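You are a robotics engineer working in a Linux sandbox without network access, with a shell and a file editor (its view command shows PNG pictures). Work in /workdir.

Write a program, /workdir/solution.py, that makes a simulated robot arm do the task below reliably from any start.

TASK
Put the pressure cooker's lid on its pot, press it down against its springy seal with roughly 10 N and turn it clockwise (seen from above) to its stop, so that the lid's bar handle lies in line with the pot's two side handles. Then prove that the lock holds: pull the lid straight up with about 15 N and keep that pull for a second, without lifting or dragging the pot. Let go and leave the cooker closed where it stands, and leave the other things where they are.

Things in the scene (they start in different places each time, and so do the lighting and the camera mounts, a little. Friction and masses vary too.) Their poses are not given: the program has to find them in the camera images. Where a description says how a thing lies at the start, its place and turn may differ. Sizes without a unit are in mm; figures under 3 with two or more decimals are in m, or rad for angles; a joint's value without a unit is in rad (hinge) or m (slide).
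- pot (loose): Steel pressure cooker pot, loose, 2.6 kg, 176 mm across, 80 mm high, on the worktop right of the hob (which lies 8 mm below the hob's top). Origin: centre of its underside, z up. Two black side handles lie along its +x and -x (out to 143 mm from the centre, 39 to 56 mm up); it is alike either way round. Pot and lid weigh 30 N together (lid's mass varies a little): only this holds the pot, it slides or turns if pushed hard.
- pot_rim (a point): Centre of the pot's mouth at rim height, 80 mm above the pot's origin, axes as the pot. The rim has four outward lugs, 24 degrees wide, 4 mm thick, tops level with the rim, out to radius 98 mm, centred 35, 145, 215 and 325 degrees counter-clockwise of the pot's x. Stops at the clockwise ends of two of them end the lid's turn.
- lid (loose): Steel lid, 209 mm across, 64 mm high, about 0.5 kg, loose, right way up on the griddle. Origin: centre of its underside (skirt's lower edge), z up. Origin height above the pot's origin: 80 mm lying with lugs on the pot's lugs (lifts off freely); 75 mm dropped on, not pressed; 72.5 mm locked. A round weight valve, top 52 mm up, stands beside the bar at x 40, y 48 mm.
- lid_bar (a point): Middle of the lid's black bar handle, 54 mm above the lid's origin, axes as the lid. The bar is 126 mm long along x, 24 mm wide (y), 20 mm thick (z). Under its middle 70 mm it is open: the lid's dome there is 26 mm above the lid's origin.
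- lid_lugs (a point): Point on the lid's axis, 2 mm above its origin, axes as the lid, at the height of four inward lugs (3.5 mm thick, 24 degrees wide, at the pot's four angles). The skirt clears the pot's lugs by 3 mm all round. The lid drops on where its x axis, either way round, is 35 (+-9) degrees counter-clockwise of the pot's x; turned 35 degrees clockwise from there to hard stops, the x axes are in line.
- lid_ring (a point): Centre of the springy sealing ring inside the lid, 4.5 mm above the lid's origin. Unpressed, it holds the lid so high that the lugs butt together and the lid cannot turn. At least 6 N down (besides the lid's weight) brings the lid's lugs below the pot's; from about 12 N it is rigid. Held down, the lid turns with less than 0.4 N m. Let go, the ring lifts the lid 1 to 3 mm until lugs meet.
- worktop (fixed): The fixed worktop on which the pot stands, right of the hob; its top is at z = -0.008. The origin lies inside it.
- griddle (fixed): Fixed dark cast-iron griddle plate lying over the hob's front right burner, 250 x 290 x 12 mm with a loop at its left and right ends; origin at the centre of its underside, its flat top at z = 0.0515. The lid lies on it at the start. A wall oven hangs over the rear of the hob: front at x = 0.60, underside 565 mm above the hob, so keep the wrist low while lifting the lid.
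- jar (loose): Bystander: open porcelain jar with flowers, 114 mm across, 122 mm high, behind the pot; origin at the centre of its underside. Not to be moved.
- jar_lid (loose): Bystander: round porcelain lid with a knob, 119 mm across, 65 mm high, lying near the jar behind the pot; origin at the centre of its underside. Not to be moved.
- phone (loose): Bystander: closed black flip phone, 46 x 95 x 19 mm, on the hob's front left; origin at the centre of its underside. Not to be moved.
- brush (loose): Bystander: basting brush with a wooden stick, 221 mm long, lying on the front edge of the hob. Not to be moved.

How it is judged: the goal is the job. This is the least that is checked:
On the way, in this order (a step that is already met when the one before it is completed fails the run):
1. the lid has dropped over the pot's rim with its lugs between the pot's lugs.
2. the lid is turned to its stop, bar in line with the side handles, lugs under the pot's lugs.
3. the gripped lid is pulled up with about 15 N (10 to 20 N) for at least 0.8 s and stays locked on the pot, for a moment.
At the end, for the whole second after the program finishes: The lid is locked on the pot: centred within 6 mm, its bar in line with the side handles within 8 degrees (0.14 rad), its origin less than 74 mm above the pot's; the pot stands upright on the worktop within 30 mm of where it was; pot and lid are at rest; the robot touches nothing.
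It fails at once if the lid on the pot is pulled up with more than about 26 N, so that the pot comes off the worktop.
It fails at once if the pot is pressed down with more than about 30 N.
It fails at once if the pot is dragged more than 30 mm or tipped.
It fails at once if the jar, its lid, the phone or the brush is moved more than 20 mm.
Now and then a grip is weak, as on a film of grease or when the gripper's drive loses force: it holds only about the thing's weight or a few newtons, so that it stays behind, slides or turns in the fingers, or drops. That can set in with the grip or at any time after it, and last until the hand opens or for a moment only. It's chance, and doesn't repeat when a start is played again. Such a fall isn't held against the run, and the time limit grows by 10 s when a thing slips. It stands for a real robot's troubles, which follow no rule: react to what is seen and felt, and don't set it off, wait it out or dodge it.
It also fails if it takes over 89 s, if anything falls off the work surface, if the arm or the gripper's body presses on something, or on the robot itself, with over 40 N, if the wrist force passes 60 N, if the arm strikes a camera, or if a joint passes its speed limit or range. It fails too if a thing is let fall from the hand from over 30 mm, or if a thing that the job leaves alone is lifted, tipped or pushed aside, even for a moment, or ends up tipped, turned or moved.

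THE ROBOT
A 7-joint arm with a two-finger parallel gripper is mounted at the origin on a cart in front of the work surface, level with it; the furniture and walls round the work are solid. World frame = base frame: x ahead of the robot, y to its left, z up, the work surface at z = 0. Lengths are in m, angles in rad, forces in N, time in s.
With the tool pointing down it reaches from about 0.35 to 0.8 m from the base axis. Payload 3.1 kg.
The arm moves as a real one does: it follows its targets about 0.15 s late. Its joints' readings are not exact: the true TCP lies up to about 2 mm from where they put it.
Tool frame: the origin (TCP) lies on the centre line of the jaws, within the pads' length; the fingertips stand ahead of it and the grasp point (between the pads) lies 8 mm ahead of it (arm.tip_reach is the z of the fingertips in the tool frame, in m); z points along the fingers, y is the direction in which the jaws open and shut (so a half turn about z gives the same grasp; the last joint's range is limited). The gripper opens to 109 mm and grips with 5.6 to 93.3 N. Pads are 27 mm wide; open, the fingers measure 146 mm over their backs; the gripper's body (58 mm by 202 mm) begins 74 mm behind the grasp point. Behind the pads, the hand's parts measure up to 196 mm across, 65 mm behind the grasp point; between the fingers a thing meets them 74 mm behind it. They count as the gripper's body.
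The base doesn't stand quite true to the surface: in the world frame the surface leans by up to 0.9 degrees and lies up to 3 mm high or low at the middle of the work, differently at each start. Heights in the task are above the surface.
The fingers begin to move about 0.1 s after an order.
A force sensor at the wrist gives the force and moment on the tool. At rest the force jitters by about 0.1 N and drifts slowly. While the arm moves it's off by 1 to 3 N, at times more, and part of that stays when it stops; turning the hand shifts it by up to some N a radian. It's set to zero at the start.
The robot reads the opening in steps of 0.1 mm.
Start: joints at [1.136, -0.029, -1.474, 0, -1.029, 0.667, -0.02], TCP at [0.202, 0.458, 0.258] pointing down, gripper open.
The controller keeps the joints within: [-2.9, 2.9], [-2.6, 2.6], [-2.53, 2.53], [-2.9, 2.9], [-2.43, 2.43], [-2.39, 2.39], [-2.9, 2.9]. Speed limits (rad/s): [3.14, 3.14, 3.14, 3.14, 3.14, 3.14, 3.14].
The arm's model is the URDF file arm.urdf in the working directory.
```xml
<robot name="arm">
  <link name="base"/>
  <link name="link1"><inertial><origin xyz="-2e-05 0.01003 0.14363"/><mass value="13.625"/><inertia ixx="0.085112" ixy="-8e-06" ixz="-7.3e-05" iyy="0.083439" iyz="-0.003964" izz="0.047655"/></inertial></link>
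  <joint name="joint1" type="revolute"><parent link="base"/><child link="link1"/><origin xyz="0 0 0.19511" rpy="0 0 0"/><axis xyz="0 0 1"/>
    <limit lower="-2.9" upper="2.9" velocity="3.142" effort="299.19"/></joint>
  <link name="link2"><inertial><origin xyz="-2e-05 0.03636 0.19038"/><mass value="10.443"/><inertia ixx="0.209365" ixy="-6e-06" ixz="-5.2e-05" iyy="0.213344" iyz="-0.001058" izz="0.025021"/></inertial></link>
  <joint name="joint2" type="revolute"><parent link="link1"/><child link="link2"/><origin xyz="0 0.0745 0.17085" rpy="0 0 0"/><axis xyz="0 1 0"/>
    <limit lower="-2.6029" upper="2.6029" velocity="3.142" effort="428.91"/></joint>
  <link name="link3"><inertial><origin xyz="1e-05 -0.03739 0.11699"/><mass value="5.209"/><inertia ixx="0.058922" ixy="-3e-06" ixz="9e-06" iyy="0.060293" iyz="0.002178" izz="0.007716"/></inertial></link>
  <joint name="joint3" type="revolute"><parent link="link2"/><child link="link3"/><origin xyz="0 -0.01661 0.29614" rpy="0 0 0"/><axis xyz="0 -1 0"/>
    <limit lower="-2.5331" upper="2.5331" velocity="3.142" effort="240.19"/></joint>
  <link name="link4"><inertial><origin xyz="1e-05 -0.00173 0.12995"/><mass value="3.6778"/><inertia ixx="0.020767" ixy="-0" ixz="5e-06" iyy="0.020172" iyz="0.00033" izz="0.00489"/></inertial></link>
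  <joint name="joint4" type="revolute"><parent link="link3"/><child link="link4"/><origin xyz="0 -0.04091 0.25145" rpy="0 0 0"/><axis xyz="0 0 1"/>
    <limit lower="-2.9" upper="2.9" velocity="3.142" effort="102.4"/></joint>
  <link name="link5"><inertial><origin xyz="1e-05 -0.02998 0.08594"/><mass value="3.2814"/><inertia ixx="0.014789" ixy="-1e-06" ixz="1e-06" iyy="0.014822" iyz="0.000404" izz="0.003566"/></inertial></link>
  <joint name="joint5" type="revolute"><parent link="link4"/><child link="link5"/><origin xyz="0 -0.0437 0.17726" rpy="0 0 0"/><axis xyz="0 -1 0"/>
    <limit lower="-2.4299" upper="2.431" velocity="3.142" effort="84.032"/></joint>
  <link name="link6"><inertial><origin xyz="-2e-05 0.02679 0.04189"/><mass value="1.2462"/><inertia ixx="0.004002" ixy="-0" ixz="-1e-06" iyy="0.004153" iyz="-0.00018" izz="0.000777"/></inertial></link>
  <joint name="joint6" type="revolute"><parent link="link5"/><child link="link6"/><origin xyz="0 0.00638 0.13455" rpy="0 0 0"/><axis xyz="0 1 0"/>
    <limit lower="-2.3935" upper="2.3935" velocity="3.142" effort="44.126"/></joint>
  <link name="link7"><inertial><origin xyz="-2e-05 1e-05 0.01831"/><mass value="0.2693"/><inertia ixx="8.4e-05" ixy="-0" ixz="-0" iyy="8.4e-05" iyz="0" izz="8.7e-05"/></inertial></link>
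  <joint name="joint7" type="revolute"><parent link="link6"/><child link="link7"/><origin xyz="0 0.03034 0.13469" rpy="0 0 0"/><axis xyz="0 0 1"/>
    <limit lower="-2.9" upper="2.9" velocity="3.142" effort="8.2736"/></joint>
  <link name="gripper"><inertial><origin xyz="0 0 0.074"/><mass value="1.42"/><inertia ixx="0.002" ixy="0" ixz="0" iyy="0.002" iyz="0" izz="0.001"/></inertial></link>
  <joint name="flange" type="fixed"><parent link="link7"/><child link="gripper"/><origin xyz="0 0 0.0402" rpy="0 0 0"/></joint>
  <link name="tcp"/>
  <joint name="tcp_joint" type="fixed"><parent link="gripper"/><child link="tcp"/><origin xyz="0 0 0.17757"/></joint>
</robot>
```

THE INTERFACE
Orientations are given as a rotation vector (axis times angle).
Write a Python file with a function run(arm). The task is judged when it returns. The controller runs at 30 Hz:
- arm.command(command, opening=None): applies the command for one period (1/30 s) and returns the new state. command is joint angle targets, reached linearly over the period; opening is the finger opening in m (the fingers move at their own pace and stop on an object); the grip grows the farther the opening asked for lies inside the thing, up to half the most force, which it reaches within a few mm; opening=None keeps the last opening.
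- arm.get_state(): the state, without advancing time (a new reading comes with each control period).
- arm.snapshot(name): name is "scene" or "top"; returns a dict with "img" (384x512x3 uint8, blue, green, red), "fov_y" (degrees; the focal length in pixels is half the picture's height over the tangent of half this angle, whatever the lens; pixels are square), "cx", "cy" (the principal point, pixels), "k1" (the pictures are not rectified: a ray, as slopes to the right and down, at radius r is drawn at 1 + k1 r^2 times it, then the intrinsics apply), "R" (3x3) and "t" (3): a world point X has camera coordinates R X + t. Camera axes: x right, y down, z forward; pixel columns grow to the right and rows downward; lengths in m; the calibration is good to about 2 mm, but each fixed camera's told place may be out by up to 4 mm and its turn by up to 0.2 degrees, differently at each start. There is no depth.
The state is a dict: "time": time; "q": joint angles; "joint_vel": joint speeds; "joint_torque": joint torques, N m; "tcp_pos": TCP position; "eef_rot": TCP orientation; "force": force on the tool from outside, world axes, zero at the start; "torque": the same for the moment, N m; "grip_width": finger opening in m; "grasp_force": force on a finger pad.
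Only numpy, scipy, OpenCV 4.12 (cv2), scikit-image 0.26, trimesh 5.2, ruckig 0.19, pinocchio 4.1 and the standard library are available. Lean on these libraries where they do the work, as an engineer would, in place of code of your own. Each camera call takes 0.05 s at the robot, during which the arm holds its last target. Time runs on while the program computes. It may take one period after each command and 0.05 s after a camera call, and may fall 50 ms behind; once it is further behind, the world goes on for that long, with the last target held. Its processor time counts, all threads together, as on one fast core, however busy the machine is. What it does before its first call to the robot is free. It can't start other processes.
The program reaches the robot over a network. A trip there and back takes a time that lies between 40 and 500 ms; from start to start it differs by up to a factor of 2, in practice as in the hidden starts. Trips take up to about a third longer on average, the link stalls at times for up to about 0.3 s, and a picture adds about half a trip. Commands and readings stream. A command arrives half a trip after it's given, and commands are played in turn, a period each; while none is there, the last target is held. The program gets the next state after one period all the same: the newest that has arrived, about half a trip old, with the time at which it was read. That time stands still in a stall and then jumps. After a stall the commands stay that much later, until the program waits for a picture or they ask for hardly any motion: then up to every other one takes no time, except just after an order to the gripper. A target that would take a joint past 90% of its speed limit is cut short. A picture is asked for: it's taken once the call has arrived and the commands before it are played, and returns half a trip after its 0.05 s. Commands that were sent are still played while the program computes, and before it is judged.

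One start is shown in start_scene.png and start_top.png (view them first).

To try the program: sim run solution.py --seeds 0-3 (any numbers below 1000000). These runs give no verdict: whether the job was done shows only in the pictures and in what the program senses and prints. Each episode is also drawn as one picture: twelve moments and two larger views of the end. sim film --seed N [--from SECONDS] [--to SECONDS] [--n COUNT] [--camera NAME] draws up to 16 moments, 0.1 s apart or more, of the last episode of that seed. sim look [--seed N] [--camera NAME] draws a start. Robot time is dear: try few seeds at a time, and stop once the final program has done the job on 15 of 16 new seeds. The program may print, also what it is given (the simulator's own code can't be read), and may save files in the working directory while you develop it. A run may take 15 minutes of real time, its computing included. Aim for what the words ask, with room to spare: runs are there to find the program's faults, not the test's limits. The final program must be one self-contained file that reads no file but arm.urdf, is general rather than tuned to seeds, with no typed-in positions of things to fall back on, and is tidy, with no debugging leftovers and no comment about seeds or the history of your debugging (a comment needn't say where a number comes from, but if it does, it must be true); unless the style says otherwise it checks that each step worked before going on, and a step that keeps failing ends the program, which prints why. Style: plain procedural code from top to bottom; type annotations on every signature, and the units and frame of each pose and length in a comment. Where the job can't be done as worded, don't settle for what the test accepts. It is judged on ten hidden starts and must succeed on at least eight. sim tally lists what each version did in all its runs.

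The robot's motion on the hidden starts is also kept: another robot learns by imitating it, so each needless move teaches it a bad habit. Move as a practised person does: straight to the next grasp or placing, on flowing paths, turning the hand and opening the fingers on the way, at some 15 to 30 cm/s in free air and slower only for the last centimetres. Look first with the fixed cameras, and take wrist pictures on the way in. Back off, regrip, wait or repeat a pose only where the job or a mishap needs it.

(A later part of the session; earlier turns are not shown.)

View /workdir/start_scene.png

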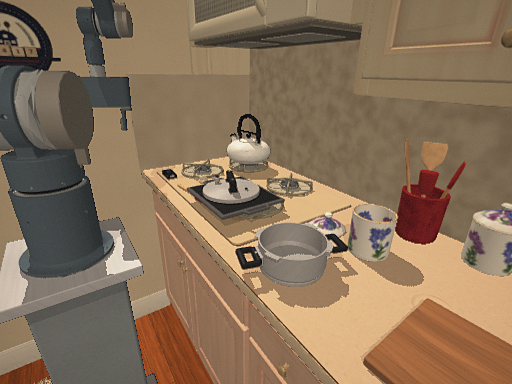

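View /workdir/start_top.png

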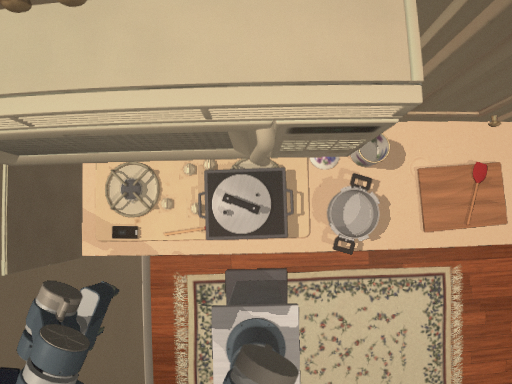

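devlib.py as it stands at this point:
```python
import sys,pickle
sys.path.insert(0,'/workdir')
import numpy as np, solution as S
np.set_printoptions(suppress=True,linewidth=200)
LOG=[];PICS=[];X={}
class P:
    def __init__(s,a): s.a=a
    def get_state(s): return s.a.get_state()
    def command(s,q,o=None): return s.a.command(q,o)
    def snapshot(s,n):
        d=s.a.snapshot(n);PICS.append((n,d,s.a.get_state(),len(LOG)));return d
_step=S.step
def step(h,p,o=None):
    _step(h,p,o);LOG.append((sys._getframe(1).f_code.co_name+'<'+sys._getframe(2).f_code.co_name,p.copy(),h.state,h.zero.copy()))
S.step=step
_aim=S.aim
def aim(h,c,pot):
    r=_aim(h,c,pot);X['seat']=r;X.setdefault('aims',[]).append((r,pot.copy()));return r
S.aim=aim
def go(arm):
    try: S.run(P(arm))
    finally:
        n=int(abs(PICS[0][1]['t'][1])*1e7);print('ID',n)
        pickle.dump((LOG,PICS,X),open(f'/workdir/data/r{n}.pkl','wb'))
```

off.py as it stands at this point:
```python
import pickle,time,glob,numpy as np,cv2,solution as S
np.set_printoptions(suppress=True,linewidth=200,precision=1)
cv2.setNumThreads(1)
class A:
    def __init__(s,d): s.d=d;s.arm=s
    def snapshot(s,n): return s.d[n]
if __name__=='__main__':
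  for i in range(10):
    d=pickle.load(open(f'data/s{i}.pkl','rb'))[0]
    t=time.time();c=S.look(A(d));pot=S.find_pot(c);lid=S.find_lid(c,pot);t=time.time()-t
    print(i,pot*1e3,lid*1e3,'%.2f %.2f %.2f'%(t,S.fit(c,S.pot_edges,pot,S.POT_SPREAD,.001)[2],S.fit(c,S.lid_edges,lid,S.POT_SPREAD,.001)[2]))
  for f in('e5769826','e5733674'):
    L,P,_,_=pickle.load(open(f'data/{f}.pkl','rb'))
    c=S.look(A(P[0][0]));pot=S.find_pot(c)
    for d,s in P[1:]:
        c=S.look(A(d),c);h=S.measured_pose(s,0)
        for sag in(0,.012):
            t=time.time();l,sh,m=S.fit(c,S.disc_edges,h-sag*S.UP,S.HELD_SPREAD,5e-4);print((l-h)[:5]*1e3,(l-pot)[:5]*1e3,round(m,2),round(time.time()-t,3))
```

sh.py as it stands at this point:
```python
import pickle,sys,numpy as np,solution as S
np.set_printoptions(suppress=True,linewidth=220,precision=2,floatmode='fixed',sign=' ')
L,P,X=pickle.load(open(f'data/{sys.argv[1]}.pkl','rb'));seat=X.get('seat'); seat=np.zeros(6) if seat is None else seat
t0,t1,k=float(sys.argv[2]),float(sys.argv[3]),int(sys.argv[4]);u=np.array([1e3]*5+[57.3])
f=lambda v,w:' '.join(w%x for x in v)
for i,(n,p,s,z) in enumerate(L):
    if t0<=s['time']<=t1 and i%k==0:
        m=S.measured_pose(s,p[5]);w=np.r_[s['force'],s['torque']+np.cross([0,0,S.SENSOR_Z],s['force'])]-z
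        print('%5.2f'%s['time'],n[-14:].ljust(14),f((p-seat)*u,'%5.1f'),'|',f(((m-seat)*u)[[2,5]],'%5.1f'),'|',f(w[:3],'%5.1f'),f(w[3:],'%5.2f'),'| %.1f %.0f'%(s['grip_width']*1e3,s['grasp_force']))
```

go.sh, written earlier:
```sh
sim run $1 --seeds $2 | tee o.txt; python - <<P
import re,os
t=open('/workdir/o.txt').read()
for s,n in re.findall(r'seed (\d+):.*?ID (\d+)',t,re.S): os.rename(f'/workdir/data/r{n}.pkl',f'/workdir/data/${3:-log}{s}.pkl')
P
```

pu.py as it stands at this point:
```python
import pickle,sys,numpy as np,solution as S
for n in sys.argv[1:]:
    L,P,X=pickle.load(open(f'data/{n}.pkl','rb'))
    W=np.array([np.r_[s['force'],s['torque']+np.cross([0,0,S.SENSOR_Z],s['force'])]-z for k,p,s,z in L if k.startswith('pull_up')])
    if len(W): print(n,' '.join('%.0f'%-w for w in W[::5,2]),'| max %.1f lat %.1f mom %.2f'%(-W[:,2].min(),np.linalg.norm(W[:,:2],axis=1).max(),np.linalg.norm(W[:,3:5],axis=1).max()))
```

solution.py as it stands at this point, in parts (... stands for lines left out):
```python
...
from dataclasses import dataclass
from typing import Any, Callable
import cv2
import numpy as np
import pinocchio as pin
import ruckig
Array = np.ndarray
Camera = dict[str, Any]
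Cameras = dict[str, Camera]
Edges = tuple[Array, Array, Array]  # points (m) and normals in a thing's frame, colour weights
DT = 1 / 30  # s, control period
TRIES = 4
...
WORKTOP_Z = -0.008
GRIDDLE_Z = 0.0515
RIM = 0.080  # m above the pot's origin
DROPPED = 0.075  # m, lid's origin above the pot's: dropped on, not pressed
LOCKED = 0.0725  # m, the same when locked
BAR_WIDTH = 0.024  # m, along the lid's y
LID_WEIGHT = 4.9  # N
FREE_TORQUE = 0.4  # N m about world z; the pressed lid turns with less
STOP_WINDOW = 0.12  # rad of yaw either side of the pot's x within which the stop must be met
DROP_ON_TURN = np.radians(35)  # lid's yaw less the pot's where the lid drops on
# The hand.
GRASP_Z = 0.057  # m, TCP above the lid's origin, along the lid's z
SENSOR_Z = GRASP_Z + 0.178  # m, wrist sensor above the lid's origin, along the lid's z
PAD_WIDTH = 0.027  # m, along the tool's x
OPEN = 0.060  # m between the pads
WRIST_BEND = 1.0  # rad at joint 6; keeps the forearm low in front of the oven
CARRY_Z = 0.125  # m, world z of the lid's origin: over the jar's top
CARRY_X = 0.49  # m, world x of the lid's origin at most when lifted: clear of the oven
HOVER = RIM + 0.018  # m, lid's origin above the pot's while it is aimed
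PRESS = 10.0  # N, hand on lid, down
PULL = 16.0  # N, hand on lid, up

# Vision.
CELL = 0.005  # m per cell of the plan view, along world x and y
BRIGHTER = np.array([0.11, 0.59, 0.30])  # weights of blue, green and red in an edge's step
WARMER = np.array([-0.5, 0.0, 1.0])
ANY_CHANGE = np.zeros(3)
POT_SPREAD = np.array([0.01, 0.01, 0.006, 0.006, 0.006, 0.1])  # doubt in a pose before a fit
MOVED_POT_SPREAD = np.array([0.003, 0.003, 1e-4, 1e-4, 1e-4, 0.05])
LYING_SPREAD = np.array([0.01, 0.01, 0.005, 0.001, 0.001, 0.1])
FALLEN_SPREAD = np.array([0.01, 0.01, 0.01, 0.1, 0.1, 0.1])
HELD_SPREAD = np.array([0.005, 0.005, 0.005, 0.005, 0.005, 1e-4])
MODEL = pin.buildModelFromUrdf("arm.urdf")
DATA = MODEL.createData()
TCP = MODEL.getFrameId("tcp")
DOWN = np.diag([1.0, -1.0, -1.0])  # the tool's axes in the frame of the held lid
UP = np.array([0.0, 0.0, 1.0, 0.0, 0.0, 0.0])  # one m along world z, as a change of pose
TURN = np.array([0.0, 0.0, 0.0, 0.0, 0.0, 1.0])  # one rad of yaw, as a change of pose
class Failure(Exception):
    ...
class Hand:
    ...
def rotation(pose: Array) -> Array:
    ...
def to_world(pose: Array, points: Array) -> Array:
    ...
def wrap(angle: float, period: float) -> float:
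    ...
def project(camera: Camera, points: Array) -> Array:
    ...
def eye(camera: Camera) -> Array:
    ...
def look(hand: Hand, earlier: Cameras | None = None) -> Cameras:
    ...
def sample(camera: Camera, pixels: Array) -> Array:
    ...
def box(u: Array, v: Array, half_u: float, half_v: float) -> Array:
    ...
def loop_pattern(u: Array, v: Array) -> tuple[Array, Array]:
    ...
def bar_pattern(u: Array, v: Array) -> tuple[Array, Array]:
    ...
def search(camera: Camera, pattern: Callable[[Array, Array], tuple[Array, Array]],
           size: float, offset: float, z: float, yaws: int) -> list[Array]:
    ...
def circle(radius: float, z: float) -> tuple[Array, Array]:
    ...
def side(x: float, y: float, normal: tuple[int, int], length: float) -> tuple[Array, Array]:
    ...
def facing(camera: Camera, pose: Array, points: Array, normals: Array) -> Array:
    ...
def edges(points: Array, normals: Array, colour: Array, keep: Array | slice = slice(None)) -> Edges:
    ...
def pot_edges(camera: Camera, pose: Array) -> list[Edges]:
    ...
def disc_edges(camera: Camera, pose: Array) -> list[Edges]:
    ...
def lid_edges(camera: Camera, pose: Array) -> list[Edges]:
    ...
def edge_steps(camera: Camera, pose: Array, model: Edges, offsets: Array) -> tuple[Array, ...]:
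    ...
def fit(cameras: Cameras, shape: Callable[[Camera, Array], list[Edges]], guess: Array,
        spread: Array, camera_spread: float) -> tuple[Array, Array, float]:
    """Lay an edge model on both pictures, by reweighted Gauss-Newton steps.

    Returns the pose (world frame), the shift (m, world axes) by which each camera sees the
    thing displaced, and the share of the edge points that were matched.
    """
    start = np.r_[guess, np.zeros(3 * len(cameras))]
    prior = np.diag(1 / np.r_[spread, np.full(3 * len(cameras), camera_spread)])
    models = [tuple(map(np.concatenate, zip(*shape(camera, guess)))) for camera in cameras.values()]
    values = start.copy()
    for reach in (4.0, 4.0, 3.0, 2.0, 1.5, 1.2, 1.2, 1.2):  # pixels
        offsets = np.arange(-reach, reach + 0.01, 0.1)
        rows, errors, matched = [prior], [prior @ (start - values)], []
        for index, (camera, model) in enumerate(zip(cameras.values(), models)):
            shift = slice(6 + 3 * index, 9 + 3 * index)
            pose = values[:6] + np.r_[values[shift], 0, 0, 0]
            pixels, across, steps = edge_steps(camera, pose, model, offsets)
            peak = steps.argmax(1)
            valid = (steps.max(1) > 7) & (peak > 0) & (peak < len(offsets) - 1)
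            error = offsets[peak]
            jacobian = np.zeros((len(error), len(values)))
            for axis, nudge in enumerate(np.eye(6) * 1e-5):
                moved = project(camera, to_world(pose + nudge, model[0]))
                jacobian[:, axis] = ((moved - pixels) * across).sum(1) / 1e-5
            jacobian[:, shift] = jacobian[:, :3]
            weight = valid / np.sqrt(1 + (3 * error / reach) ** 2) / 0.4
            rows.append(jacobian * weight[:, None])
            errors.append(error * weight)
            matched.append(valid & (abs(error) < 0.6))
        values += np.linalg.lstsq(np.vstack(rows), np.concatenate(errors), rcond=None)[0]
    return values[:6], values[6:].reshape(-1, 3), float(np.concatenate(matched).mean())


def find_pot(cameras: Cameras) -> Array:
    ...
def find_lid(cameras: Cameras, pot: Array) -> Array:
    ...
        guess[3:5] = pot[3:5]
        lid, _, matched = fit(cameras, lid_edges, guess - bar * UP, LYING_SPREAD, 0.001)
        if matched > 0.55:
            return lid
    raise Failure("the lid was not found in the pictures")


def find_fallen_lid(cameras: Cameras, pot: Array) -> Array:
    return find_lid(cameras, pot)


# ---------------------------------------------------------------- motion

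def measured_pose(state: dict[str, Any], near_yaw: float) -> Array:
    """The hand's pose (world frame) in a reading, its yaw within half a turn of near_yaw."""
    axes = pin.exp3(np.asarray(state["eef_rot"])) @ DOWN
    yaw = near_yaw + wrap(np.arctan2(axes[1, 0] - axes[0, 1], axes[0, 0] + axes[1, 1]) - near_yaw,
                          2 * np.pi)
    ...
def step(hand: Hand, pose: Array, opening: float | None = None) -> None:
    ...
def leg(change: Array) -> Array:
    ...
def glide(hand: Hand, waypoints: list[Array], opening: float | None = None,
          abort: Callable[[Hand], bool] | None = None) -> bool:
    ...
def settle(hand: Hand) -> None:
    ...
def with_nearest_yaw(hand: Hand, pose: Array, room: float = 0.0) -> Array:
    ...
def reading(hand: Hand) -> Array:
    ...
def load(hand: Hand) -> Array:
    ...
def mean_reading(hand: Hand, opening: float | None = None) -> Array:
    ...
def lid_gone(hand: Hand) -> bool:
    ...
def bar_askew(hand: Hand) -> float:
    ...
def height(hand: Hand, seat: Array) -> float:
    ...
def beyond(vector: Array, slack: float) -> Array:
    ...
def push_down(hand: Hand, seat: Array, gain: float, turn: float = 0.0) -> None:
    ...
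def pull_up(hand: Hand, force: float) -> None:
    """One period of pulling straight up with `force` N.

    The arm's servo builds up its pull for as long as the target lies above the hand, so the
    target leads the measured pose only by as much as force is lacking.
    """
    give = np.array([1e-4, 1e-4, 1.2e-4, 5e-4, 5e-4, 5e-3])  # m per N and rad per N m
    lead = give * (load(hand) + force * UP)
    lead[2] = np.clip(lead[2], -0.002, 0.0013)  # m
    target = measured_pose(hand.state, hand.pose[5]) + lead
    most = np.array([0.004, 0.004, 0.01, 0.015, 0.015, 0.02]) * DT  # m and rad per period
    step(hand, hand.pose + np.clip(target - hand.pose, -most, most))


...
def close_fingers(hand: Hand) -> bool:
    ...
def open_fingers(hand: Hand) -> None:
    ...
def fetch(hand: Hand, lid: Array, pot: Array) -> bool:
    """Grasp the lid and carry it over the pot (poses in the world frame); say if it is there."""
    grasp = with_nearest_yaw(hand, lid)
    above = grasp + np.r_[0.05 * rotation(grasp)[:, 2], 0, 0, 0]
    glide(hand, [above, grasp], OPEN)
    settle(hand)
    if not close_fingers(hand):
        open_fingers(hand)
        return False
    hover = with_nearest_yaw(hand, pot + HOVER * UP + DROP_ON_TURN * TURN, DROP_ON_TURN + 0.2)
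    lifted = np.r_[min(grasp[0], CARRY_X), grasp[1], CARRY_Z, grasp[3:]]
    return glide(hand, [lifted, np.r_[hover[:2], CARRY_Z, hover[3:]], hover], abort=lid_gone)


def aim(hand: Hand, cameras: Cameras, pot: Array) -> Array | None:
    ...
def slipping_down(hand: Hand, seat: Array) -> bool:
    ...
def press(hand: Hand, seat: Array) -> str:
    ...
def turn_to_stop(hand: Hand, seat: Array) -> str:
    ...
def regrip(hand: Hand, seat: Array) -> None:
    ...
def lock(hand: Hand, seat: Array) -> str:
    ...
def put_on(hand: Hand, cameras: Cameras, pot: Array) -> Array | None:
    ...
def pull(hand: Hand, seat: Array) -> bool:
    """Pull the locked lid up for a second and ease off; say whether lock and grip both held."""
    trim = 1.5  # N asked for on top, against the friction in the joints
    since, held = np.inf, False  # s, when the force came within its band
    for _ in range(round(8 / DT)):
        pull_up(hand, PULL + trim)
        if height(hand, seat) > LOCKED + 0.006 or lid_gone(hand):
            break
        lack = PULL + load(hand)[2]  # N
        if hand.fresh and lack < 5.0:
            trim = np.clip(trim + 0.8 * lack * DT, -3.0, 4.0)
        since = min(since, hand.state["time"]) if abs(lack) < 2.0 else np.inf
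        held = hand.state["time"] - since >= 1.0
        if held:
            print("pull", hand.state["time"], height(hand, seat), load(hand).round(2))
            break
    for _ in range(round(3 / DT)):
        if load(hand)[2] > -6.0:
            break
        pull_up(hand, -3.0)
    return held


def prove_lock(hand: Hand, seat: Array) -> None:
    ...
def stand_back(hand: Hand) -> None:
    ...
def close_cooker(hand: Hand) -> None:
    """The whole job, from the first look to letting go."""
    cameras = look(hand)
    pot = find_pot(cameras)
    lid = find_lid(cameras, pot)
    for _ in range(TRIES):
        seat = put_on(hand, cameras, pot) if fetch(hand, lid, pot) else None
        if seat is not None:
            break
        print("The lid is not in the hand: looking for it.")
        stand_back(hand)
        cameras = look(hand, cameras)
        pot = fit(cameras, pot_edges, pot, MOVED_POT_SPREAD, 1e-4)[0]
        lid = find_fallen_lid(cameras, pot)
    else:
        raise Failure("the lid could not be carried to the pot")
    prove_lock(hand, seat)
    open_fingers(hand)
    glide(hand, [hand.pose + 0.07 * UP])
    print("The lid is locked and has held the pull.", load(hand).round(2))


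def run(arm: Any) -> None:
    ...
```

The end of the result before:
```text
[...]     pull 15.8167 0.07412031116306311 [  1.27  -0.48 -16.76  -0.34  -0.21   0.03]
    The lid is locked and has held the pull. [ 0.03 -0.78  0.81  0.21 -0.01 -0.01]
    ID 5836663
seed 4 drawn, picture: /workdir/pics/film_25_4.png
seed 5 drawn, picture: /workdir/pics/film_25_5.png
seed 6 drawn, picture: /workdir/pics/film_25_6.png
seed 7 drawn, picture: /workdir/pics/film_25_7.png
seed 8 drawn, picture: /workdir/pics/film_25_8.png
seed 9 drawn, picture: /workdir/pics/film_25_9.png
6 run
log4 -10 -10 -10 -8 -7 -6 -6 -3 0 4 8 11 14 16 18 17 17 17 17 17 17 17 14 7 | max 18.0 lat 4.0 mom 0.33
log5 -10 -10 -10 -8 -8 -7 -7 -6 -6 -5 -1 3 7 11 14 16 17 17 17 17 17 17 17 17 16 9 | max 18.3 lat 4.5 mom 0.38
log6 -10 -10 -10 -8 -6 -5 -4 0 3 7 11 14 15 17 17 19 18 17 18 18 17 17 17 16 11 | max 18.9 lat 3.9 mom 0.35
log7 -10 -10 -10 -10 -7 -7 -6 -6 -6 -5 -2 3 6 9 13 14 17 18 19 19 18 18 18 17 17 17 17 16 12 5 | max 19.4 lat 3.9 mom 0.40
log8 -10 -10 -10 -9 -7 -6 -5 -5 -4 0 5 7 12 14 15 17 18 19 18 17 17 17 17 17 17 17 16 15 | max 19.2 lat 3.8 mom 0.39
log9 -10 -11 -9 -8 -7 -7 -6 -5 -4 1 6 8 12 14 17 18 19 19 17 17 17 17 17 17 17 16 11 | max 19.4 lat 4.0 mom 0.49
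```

```bash
cd /workdir; python - <<'E'
s=open('solution.py').read()
def cut(a,b,new):
    global s
    i=s.index(a);j=s.index(b,i);s=s[:i]+new+s[j:]
def rep(a,b):
    global s
    assert a in s,a
    s=s.replace(a,b)
rep("PULL = 16.0","PULL = 15.5")
rep("trim = 1.5 ","trim = 0.5 ")
rep("lack < 5.0","lack < 4.0")
rep("lead[2] = np.clip(lead[2], -0.002, 0.0013)  # m","lead[2] = np.clip(lead[2], -0.002, 0.0013 + 1e-4 * max(load(hand)[2], 0.0))  # m")
rep("CARRY_X = 0.49  # m, world x of the lid's origin at most when lifted: clear of the oven\n","")
rep("np.r_[min(grasp[0], CARRY_X), grasp[1], CARRY_Z, grasp[3:]]","np.r_[min(grasp[0], pot[0]), grasp[1], CARRY_Z, pot[3:5], grasp[5]]")
cut('def find_fallen_lid','# ---------------------------------------------------------------- motion','''def find_fallen_lid(cameras: Cameras) -> Array:
    """The pose (world frame) of a lid that may lie at any height and lean on something.

    The bar is found from above; heights along that ray and leans are scored in both pictures.
    """
    leans = np.mgrid[-0.8:0.81:0.08, -0.8:0.81:0.08].reshape(2, -1).T  # rad about world x and y
    leans = leans[np.linalg.norm(leans, axis=1) < 0.81]
    bar = np.linspace([-0.05, 0, 0.054], [0.05, 0, 0.054], 7)  # m, lid's frame
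    outline = circle(0.1035, 0.0135)[0][::3]  # m, lid's frame
    origin = eye(cameras["top"])
    best_lid, best_matched = np.zeros(6), 0.0
    for seen in search(cameras["top"], bar_pattern, 0.09, 0.0, 0.1, 18)[:4]:
        shares = (np.arange(0.04, 0.15, 0.006) - origin[2]) / (seen[2] - origin[2])
        middles = origin + shares[:, None] * (seen[:3] - origin)  # m, world frame
        axes = np.array([rotation(np.r_[0, 0, 0, lean, seen[5]]) for lean in leans])
        places = middles[:, None] - axes @ bar[3]  # m, world frame; by height and lean
        points = (places[:, :, None] + np.r_[bar, outline] @ axes.mT).reshape(-1, len(bar) + len(outline), 3)
        score = np.zeros(len(points))
        for camera in cameras.values():
            pixels = project(camera, points)
            ring = pixels[:, len(bar):]
            across = (np.roll(ring, 1, 1) - np.roll(ring, -1, 1))[..., ::-1] * [-1, 1]
            across *= 1.2 / np.linalg.norm(across, axis=2, keepdims=True)
            contrast = abs(sample(camera, ring + across) - sample(camera, ring - across)).max(2)
            score += np.minimum(contrast, 50).mean(1) - 0.2 * sample(camera, pixels[:, :len(bar)]).mean((1, 2))
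        for index in np.argsort(-score)[:3]:
            level, lean = divmod(index, len(leans))
            guess = np.r_[places[level, lean], leans[lean], seen[5]]
            lid, _, matched = fit(cameras, lid_edges, guess, FALLEN_SPREAD, 0.001)
            if matched > best_matched:
                best_lid, best_matched = lid, matched
        if best_matched > 0.55:
            break
    print("fallen", best_lid.round(3), best_matched)
    if best_matched < 0.4:
        raise Failure("the fallen lid was not found in the pictures")
    return best_lid


def find_nudged_pot(cameras: Cameras, pot: Array, lid: Array) -> Array:
    """The pot's pose anew, from the edges that the lid leaves bare; poses in the world frame."""
    def bare_edges(camera: Camera, pose: Array) -> list[Edges]:
        outline = project(camera, to_world(lid, np.r_[circle(0.112, 0.0)[0], circle(0.112, 0.02)[0]]))
        hull = cv2.convexHull(outline.astype(np.float32))
        found = []
        for points, normals, colours in pot_edges(camera, pose):
            bare = np.array([cv2.pointPolygonTest(hull, tuple(pixel), False) < 0
                             for pixel in project(camera, to_world(pose, points))], dtype=bool)
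            found.append((points[bare], normals[bare], colours[bare]))
        return found

    moved, _, matched = fit(cameras, bare_edges, pot, MOVED_POT_SPREAD, 1e-4)
    print("pot", ((moved - pot) * 1e3).round(1), matched)
    return moved if matched > 0.5 else pot


''')
rep('''        pot = fit(cameras, pot_edges, pot, MOVED_POT_SPREAD, 1e-4)[0]
        lid = find_fallen_lid(cameras, pot)
''','''        lid = find_fallen_lid(cameras)
        pot = find_nudged_pot(cameras, pot, lid)
''')
rep('''        for index, (camera, model) in enumerate(zip(cameras.values(), models)):
''','''        for index, (camera, model) in enumerate(zip(cameras.values(), models)):
            if not len(model[0]):
                continue
''')
open('solution.py','w').write(s)
E
cat > drop.py <<'E'
import sys
sys.path.insert(0,'/workdir')
import devlib, solution as S, numpy as np
FR={5935111:.35,5627053:.55,5769826:.75,5733674:.95,6007818:.15,5835876:.65}
st=dict(n=0)
_s=S.step
def step(h,p,o=None):
    fr=FR.get(int(abs(devlib.PICS[0][1]['t'][1])*1e7),.5)
    if st['n']==0 and h.state['grasp_force']>20 and p[2]>.11 and p[1]<st['lid'][1]+fr*(st['pot'][1]-st['lid'][1]): st['n']=1;print('inject',p[:3].round(3))
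    if 0<st['n']<=7: o=.032 if st['n']<7 else 0.;st['n']+=1
    _s(h,p,o)
S.step=step
_f=S.fetch
def fetch(h,lid,pot):
    st['lid'],st['pot']=lid,pot;return _f(h,lid,pot)
S.fetch=fetch
def run(arm): devlib.go(arm)
E
bash go.sh drop.py 0-3 dr; python pu.py dr{0..3}
```

```text
seed 0: ran (30.87 s, 0.42 s of it while the program computed)
  peaks (forces smoothed over 0.04 s; joint_speed as a share of its limit): {'wrist_N': 16.27, 'joint_speed': 0.4}
  printed:
    inject [ 0.512 -0.118  0.125]
    The lid is not in the hand: looking for it.
    fallen [ 0.514 -0.241  0.025  0.3    0.015  0.361] 0.65234375
    pot [-0.  -0.6 -0.   0.   0.   0.6] 0.9673202614379085
    aim [ 4.1 -1.3 -9.9  4.1  0.1 -0. ] 0.3269230769230769
    The grip slipped: taking the bar again.
    press 21.0583 0.07155218975459032 [-2.87  0.57  8.68  0.08  0.01 -0.01]
    stop 24.3833 -0.63 0.07097683054428211 0.27 [-0.55 -1.51  9.92  0.1   0.08  0.48]
    pull 27.3417 0.07278035795496317 [  1.04  -2.41 -16.41  -0.18  -0.11  -0.02]
    The lid is locked and has held the pull. [ 0.32 -2.59 -0.17  0.53  0.05 -0.  ]
    ID 5935111
seed 1: ran (25.86 s, 0.65 s of it while the program computed)
  peaks (forces smoothed over 0.04 s; joint_speed as a share of its limit): {'wrist_N': 17.45, 'joint_speed': 0.33}
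  printed:
    inject [ 0.499 -0.253  0.125]
    The lid is not in the hand: looking for it.
    fallen [ 0.496 -0.278  0.039 -0.285 -0.071  1.291] 0.5045045045045045
    pot [ 0.1  0.1 -0.  -0.   0.   3.2] 0.9523809523809523
    aim [ 0.   2.  -4.  -5.4  0.  -0. ] 0.45893719806763283
    press 17.2667 0.06863425311199409 [-1.07 -1.04  8.54  0.27  0.05  0.02]
    stop 19.8917 0.57 0.06781254188192593 0.25 [-1.17 -0.98 10.19 -0.04 -0.19  0.41]
    pull 22.7333 0.06966089239645437 [  1.22  -1.85 -15.99  -0.18  -0.33  -0.01]
    The lid is locked and has held the pull. [-0.16 -0.88  1.98  0.17 -0.03  0.  ]
    ID 5627053
seed 2: ran (26.78 s, 0.41 s of it while the program computed)
  peaks (forces smoothed over 0.04 s; joint_speed as a share of its limit): {'wrist_N': 17.01, 'joint_speed': 0.36}
  printed:
    inject [ 0.468 -0.314  0.125]
    The lid is not in the hand: looking for it.
    fallen [ 0.47  -0.301  0.038 -0.453 -0.015  0.063] 0.6302521008403361
    pot [-0.  -0.6 -0.   0.  -0.  -6. ] 0.9210526315789473
    aim [ 0.4  0.5 -2.6  8.3  2.1  0. ] 0.49514563106796117
    press 18.2833 0.06781513809029253 [-5.21 -0.48  8.5   0.14 -0.28  0.06]
    stop 20.7083 1.19 0.06673438300863639 0.26 [-1.27  0.99  9.59 -0.22  0.26  0.44]
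    pull 23.4917 0.06847069907892099 [  1.14  -1.7  -16.54  -0.29   0.03  -0.03]
    The lid is locked and has held the pull. [ 0.44 -0.28  0.61  0.08  0.14 -0.01]
    ID 5769826
seed 3: ran (26.15 s, 0.34 s of it while the program computed)
  peaks (forces smoothed over 0.04 s; joint_speed as a share of its limit): {'wrist_N': 18.45, 'joint_speed': 0.32}
  printed:
    inject [ 0.492 -0.424  0.125]
    The lid is not in the hand: looking for it.
    fallen [ 0.491 -0.436  0.066 -0.026 -0.013  0.863] 0.7385892116182573
    pot [ 0.4  0.3 -0.   0.  -0.  -2. ] 1.0
    aim [ 1.1 -0.2 -1.3 -2.8 -0.3 -0. ] 0.39903846153846156
    press 17.2667 0.07155951732456955 [-0.08  0.95  8.71  0.04 -0.18 -0.06]
    stop 20.2667 -0.34 0.07129652013400196 0.23 [-0.73 -0.26  9.86  0.05 -0.04  0.46]
    pull 22.9667 0.07285621357595258 [  1.77  -1.24 -16.22  -0.38  -0.18   0.  ]
    The lid is locked and has held the pull. [ 0.38 -0.47  1.23  0.11  0.1  -0.01]
    ID 5733674
seed 0 drawn, picture: /workdir/pics/film_29_0.png
seed 1 drawn, picture: /workdir/pics/film_29_1.png
seed 2 drawn, picture: /workdir/pics/film_29_2.png
seed 3 drawn, picture: /workdir/pics/film_29_3.png
4 run
```

```bash
cd /workdir; cat > hov.py <<'E'
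from off import *
import sys
def load(n):
    L,P,X=pickle.load(open(f'data/{n}.pkl','rb'))
    looks=[({P[i][0]:P[i][1],P[i+1][0]:P[i+1][1]},P[i+1][3]) for i in range(0,len(P),2)]
    c=S.look(A(looks[0][0]));pot=S.find_pot(c)
    hov=[(d,k) for d,k in looks if k<len(L) and 'aim' in L[k][0]]
    return L,X,c,pot,looks,hov
def overlay(c,shape,p,z=.02):
    O=[]
    for cam in c.values():
        m=tuple(map(np.concatenate,zip(*shape(cam,p))));off=np.arange(-1.5,1.51,.1)
        px,ac,st=S.edge_steps(cam,p,m,off);k=st.argmax(1);ok=(st.max(1)>7)&(k>0)&(k<len(off)-1)
        w=40 if cam['name']=='top' else 56;s=400/(2*w)
        u,v=S.project(cam,p[:3]+[0,0,z]).astype(int)-w
        im=cv2.resize(cam['img'][v:v+2*w,u:u+2*w].clip(0,255).astype(np.uint8),(400,400),interpolation=cv2.INTER_CUBIC)
        for a,col in((px,(0,255,0)),((px+off[k][:,None]*ac)[ok],(0,0,255))):
            for q in a: cv2.circle(im,tuple(((q-[u,v]+.5)*s-.5).round().astype(int).tolist()),1,col,-1)
        O.append(im)
    return np.hstack(O)
if __name__=='__main__':
  O=[]
  for n in sys.argv[1:]:
    L,X,c,pot,looks,hov=load(n);d,k=hov[-1];c=S.look(A(d),c);held=S.measured_pose(L[k+4][2],L[k][1][5])
    l,_,m=max([S.fit(c,S.disc_edges,held-s*S.UP,S.HELD_SPREAD,5e-4) for s in(0,.012)],key=lambda r:r[2])
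    O.append(overlay(c,S.disc_edges,l))
  cv2.imwrite('t.png',np.vstack([np.hstack(O[i:i+2]) for i in range(0,len(O),2)]))
E
python hov.py dr0 dr1 dr2 dr3 pr0 pr1 log4 log8; python sh.py dr0 16.5 21 4
```

View /workdir/t.png

View /workdir/pics/film_29_2.png

```text
16.62 step<push_down   0.0  -0.0  73.8  -0.6   1.3  35.0 |  77.9  35.0 |   0.5   0.2  -2.7 -0.06  0.21  0.02 | 23.8 47
16.74 step<push_down   0.0  -0.0  73.0  -0.8   1.9  35.0 |  77.2  35.0 |   0.1   1.2  -0.3 -0.06  0.36 -0.06 | 23.8 47
16.89 step<push_down   0.0  -0.0  71.9  -0.9   3.0  35.0 |  75.3  35.0 |   1.8  -0.0   0.4  0.03  0.52 -0.01 | 23.8 47
17.02 step<push_down   0.0  -0.0  70.9  -0.8   4.3  35.0 |  73.4  35.0 |   1.1   0.1   0.3 -0.03  0.37  0.02 | 23.8 47
17.16 step<push_down   0.0  -0.0  69.9  -0.9   5.3  35.0 |  72.2  35.0 |   1.1   0.3   0.6 -0.08  0.37 -0.00 | 23.8 47
17.27 step<push_down   0.0  -0.0  68.8  -0.9   6.3  35.0 |  71.1  35.0 |   1.2  -0.3   0.3  0.01  0.39  0.01 | 23.8 47
17.40 step<push_down   0.0  -0.0  68.0  -1.2   7.3  35.0 |  70.4  35.0 |  -0.2   0.4   4.2 -0.14  0.34 -0.00 | 23.8 47
17.55 step<push_down   0.0  -0.0  67.6  -1.7   8.0  35.0 |  69.7  35.0 |   1.3  -0.0   1.8 -0.12  0.27 -0.06 | 23.8 47
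17.68 step<push_down   0.0  -0.0  66.7  -2.0   8.9  35.0 |  68.4  35.0 |   2.6  -1.1   2.6 -0.10  0.30 -0.13 | 23.8 47
17.82 step<push_down   0.1  -0.0  65.9  -2.2   9.7  35.0 |  68.0  35.0 |   3.0  -1.1   3.4 -0.09  0.40 -0.12 | 23.8 47
17.96 step<push_down   0.2  -0.1  65.2  -2.5  10.6  35.0 |  67.3  35.0 |   3.6  -0.7   4.5 -0.11  0.28 -0.13 | 23.8 47
18.08 step<push_down   0.3  -0.1  64.7  -2.5  11.6  35.0 |  66.7  35.0 |   5.0  -1.1   5.3  0.01  0.48 -0.14 | 23.8 47
18.22 step<push_down   0.5  -0.2  64.2  -2.3  12.8  35.0 |  66.1  35.0 |   4.5  -1.6   6.0  0.22  0.40 -0.16 | 23.8 47
18.33 step<push_down   0.7  -0.2  63.8  -1.7  13.9  35.0 |  65.8  35.0 |   4.4  -1.6   6.8  0.30  0.48 -0.12 | 23.8 47
18.48 step<push_down   0.8  -0.2  63.6  -1.3  14.5  35.0 |  65.3  35.0 |   3.1  -1.2   7.5  0.33  0.40 -0.13 | 23.8 47
18.62 p<open_fingers   0.8  -0.2  63.6  -1.3  14.5  35.0 |  64.9  35.0 |   2.2  -0.4   8.2  0.16  0.27 -0.12 | 23.8 47
18.73 p<open_fingers   0.8  -0.2  63.6  -1.3  14.5  35.0 |  64.8  35.0 |   1.8  -0.2   8.7  0.15  0.23 -0.12 | 23.8 47
18.88 p<open_fingers   0.8  -0.2  63.6  -1.3  14.5  35.0 |  61.6  35.0 |  -0.1   0.5  -1.1 -0.07 -0.04  0.00 | 44.1 0
19.02 step<glide       0.8  -0.2  64.8  -1.3  14.5  35.0 |  62.8  35.0 |   0.5  -0.5   0.3  0.11  0.04  0.00 | 58.9 0
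19.15 step<glide       0.8  -0.2  70.1  -1.3  14.5  35.0 |  62.0  35.0 |   0.1  -0.1  -0.4  0.04 -0.02  0.00 | 59.9 0
19.27 step<glide       0.8  -0.2  74.5  -1.3  14.5  35.0 |  63.1  35.0 |   0.2   0.2  -0.6 -0.05 -0.02  0.00 | 60.0 0
19.43 step<settle      0.8  -0.2  75.0  -1.3  14.5  35.0 |  67.9  35.0 |   0.0   0.5  -0.9 -0.09 -0.03  0.01 | 60.0 0
19.52 step<settle      0.8  -0.2  75.0  -1.3  14.5  35.0 |  73.2  35.0 |   0.2  -0.1   0.3  0.05  0.01 -0.00 | 60.0 0
19.67 p<mean_reading   0.8  -0.2  75.0  -1.3  14.5  35.0 |  75.6  35.0 |   0.2   0.7   0.0 -0.13  0.02 -0.01 | 60.0 0
19.81 <close_fingers   0.8  -0.2  75.0  -1.3  14.5  35.0 |  75.1  35.0 |  -0.0  -0.2  -0.5  0.04 -0.00  0.01 | 60.0 0
19.93 <close_fingers   0.8  -0.2  75.0  -1.3  14.5  35.0 |  75.3  35.0 |  -0.1  -0.3  -0.3  0.06 -0.02 -0.01 | 44.4 0
20.07 <close_fingers   0.8  -0.2  75.0  -1.3  14.5  35.0 |  75.4  35.0 |   0.3   0.1  -0.6  0.03 -0.01 -0.01 | 23.7 47
20.22 step<push_down   0.8  -0.2  74.2  -1.3  14.5  35.0 |  75.2  35.0 |   0.2  -0.7  -0.5  0.01 -0.04 -0.01 | 23.7 47
20.35 step<push_down   0.8  -0.2  73.0  -1.3  14.5  35.0 |  75.2  35.0 |  -0.1  -1.0  -0.5  0.01  0.00 -0.00 | 23.7 47
20.47 step<push_down   0.8  -0.2  71.9  -1.3  14.5  35.0 |  75.3  35.0 |  -0.3  -1.1  -0.6  0.04  0.01  0.01 | 23.7 47
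20.62 step<push_down   0.8  -0.2  70.9  -1.3  14.5  35.0 |  74.2  35.0 |  -0.7  -0.5   1.9  0.04  0.09 -0.00 | 23.7 47
20.72 step<push_down   0.8  -0.2  70.1  -1.3  14.5  35.0 |  73.4  35.0 |  -1.5  -0.3   3.9  0.05  0.05 -0.00 | 23.7 47
20.88 step<push_down   0.8  -0.2  69.6  -1.3  14.5  35.0 |  72.1  35.0 |  -2.2   0.1   7.2  0.06  0.03  0.00 | 23.7 47
21.00 step<push_down   0.8  -0.2  69.4  -1.3  14.5  35.0 |  71.7  35.0 |  -2.8   0.5   8.3  0.08 -0.01 -0.01 | 23.7 47
Traceback (most recent call last):
  File "/workdir/hov.py", line 24, in <module>
    L,X,c,pot,looks,hov=load(n);d,k=hov[-1];c=S.look(A(d),c);held=S.measured_pose(L[k+4][2],L[k][1][5])
                                    ~~~^^^^
IndexError: list index out of range
```

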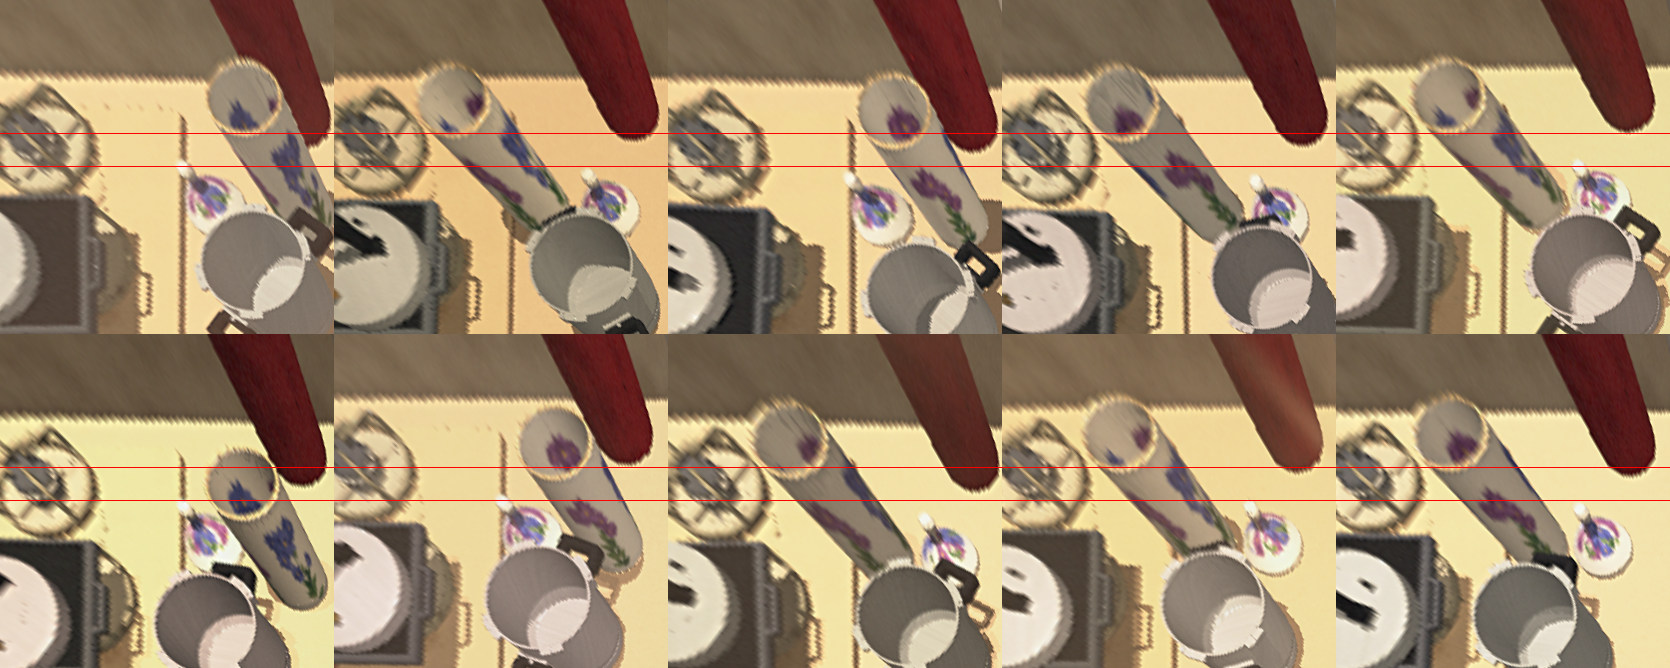

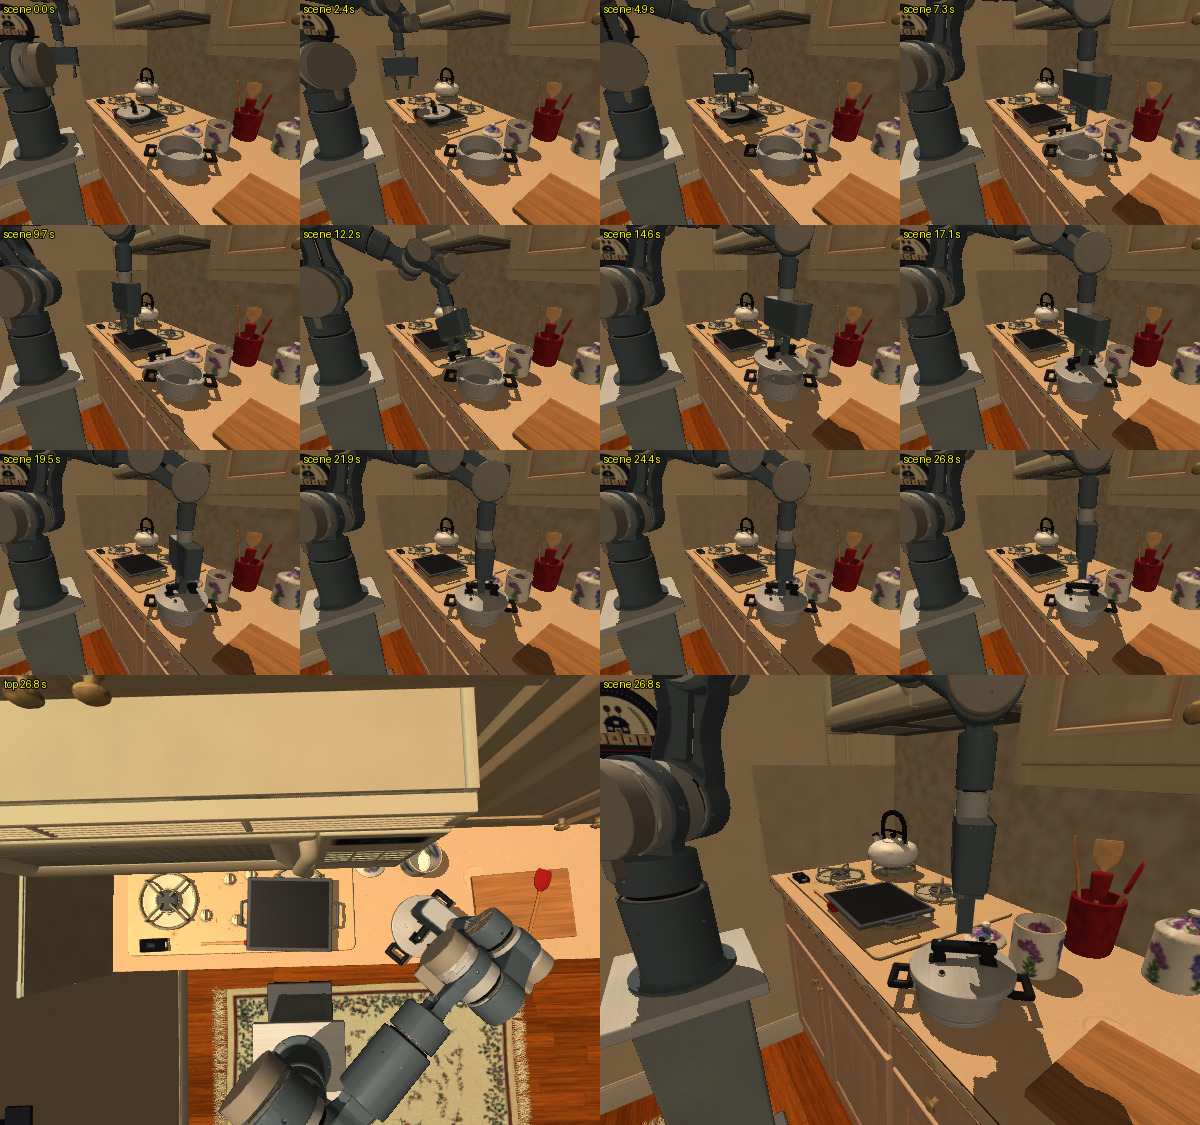

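```bash
cd /workdir; sed -i "s/'aim' in L\[k\]\[0\]/('aim' in L[k][0] or 'mean_reading' in L[k][0])/" hov.py; python hov.py dr0 dr1 dr2 dr3 pr0 pr1 log4 log8
```

View /workdir/t.png

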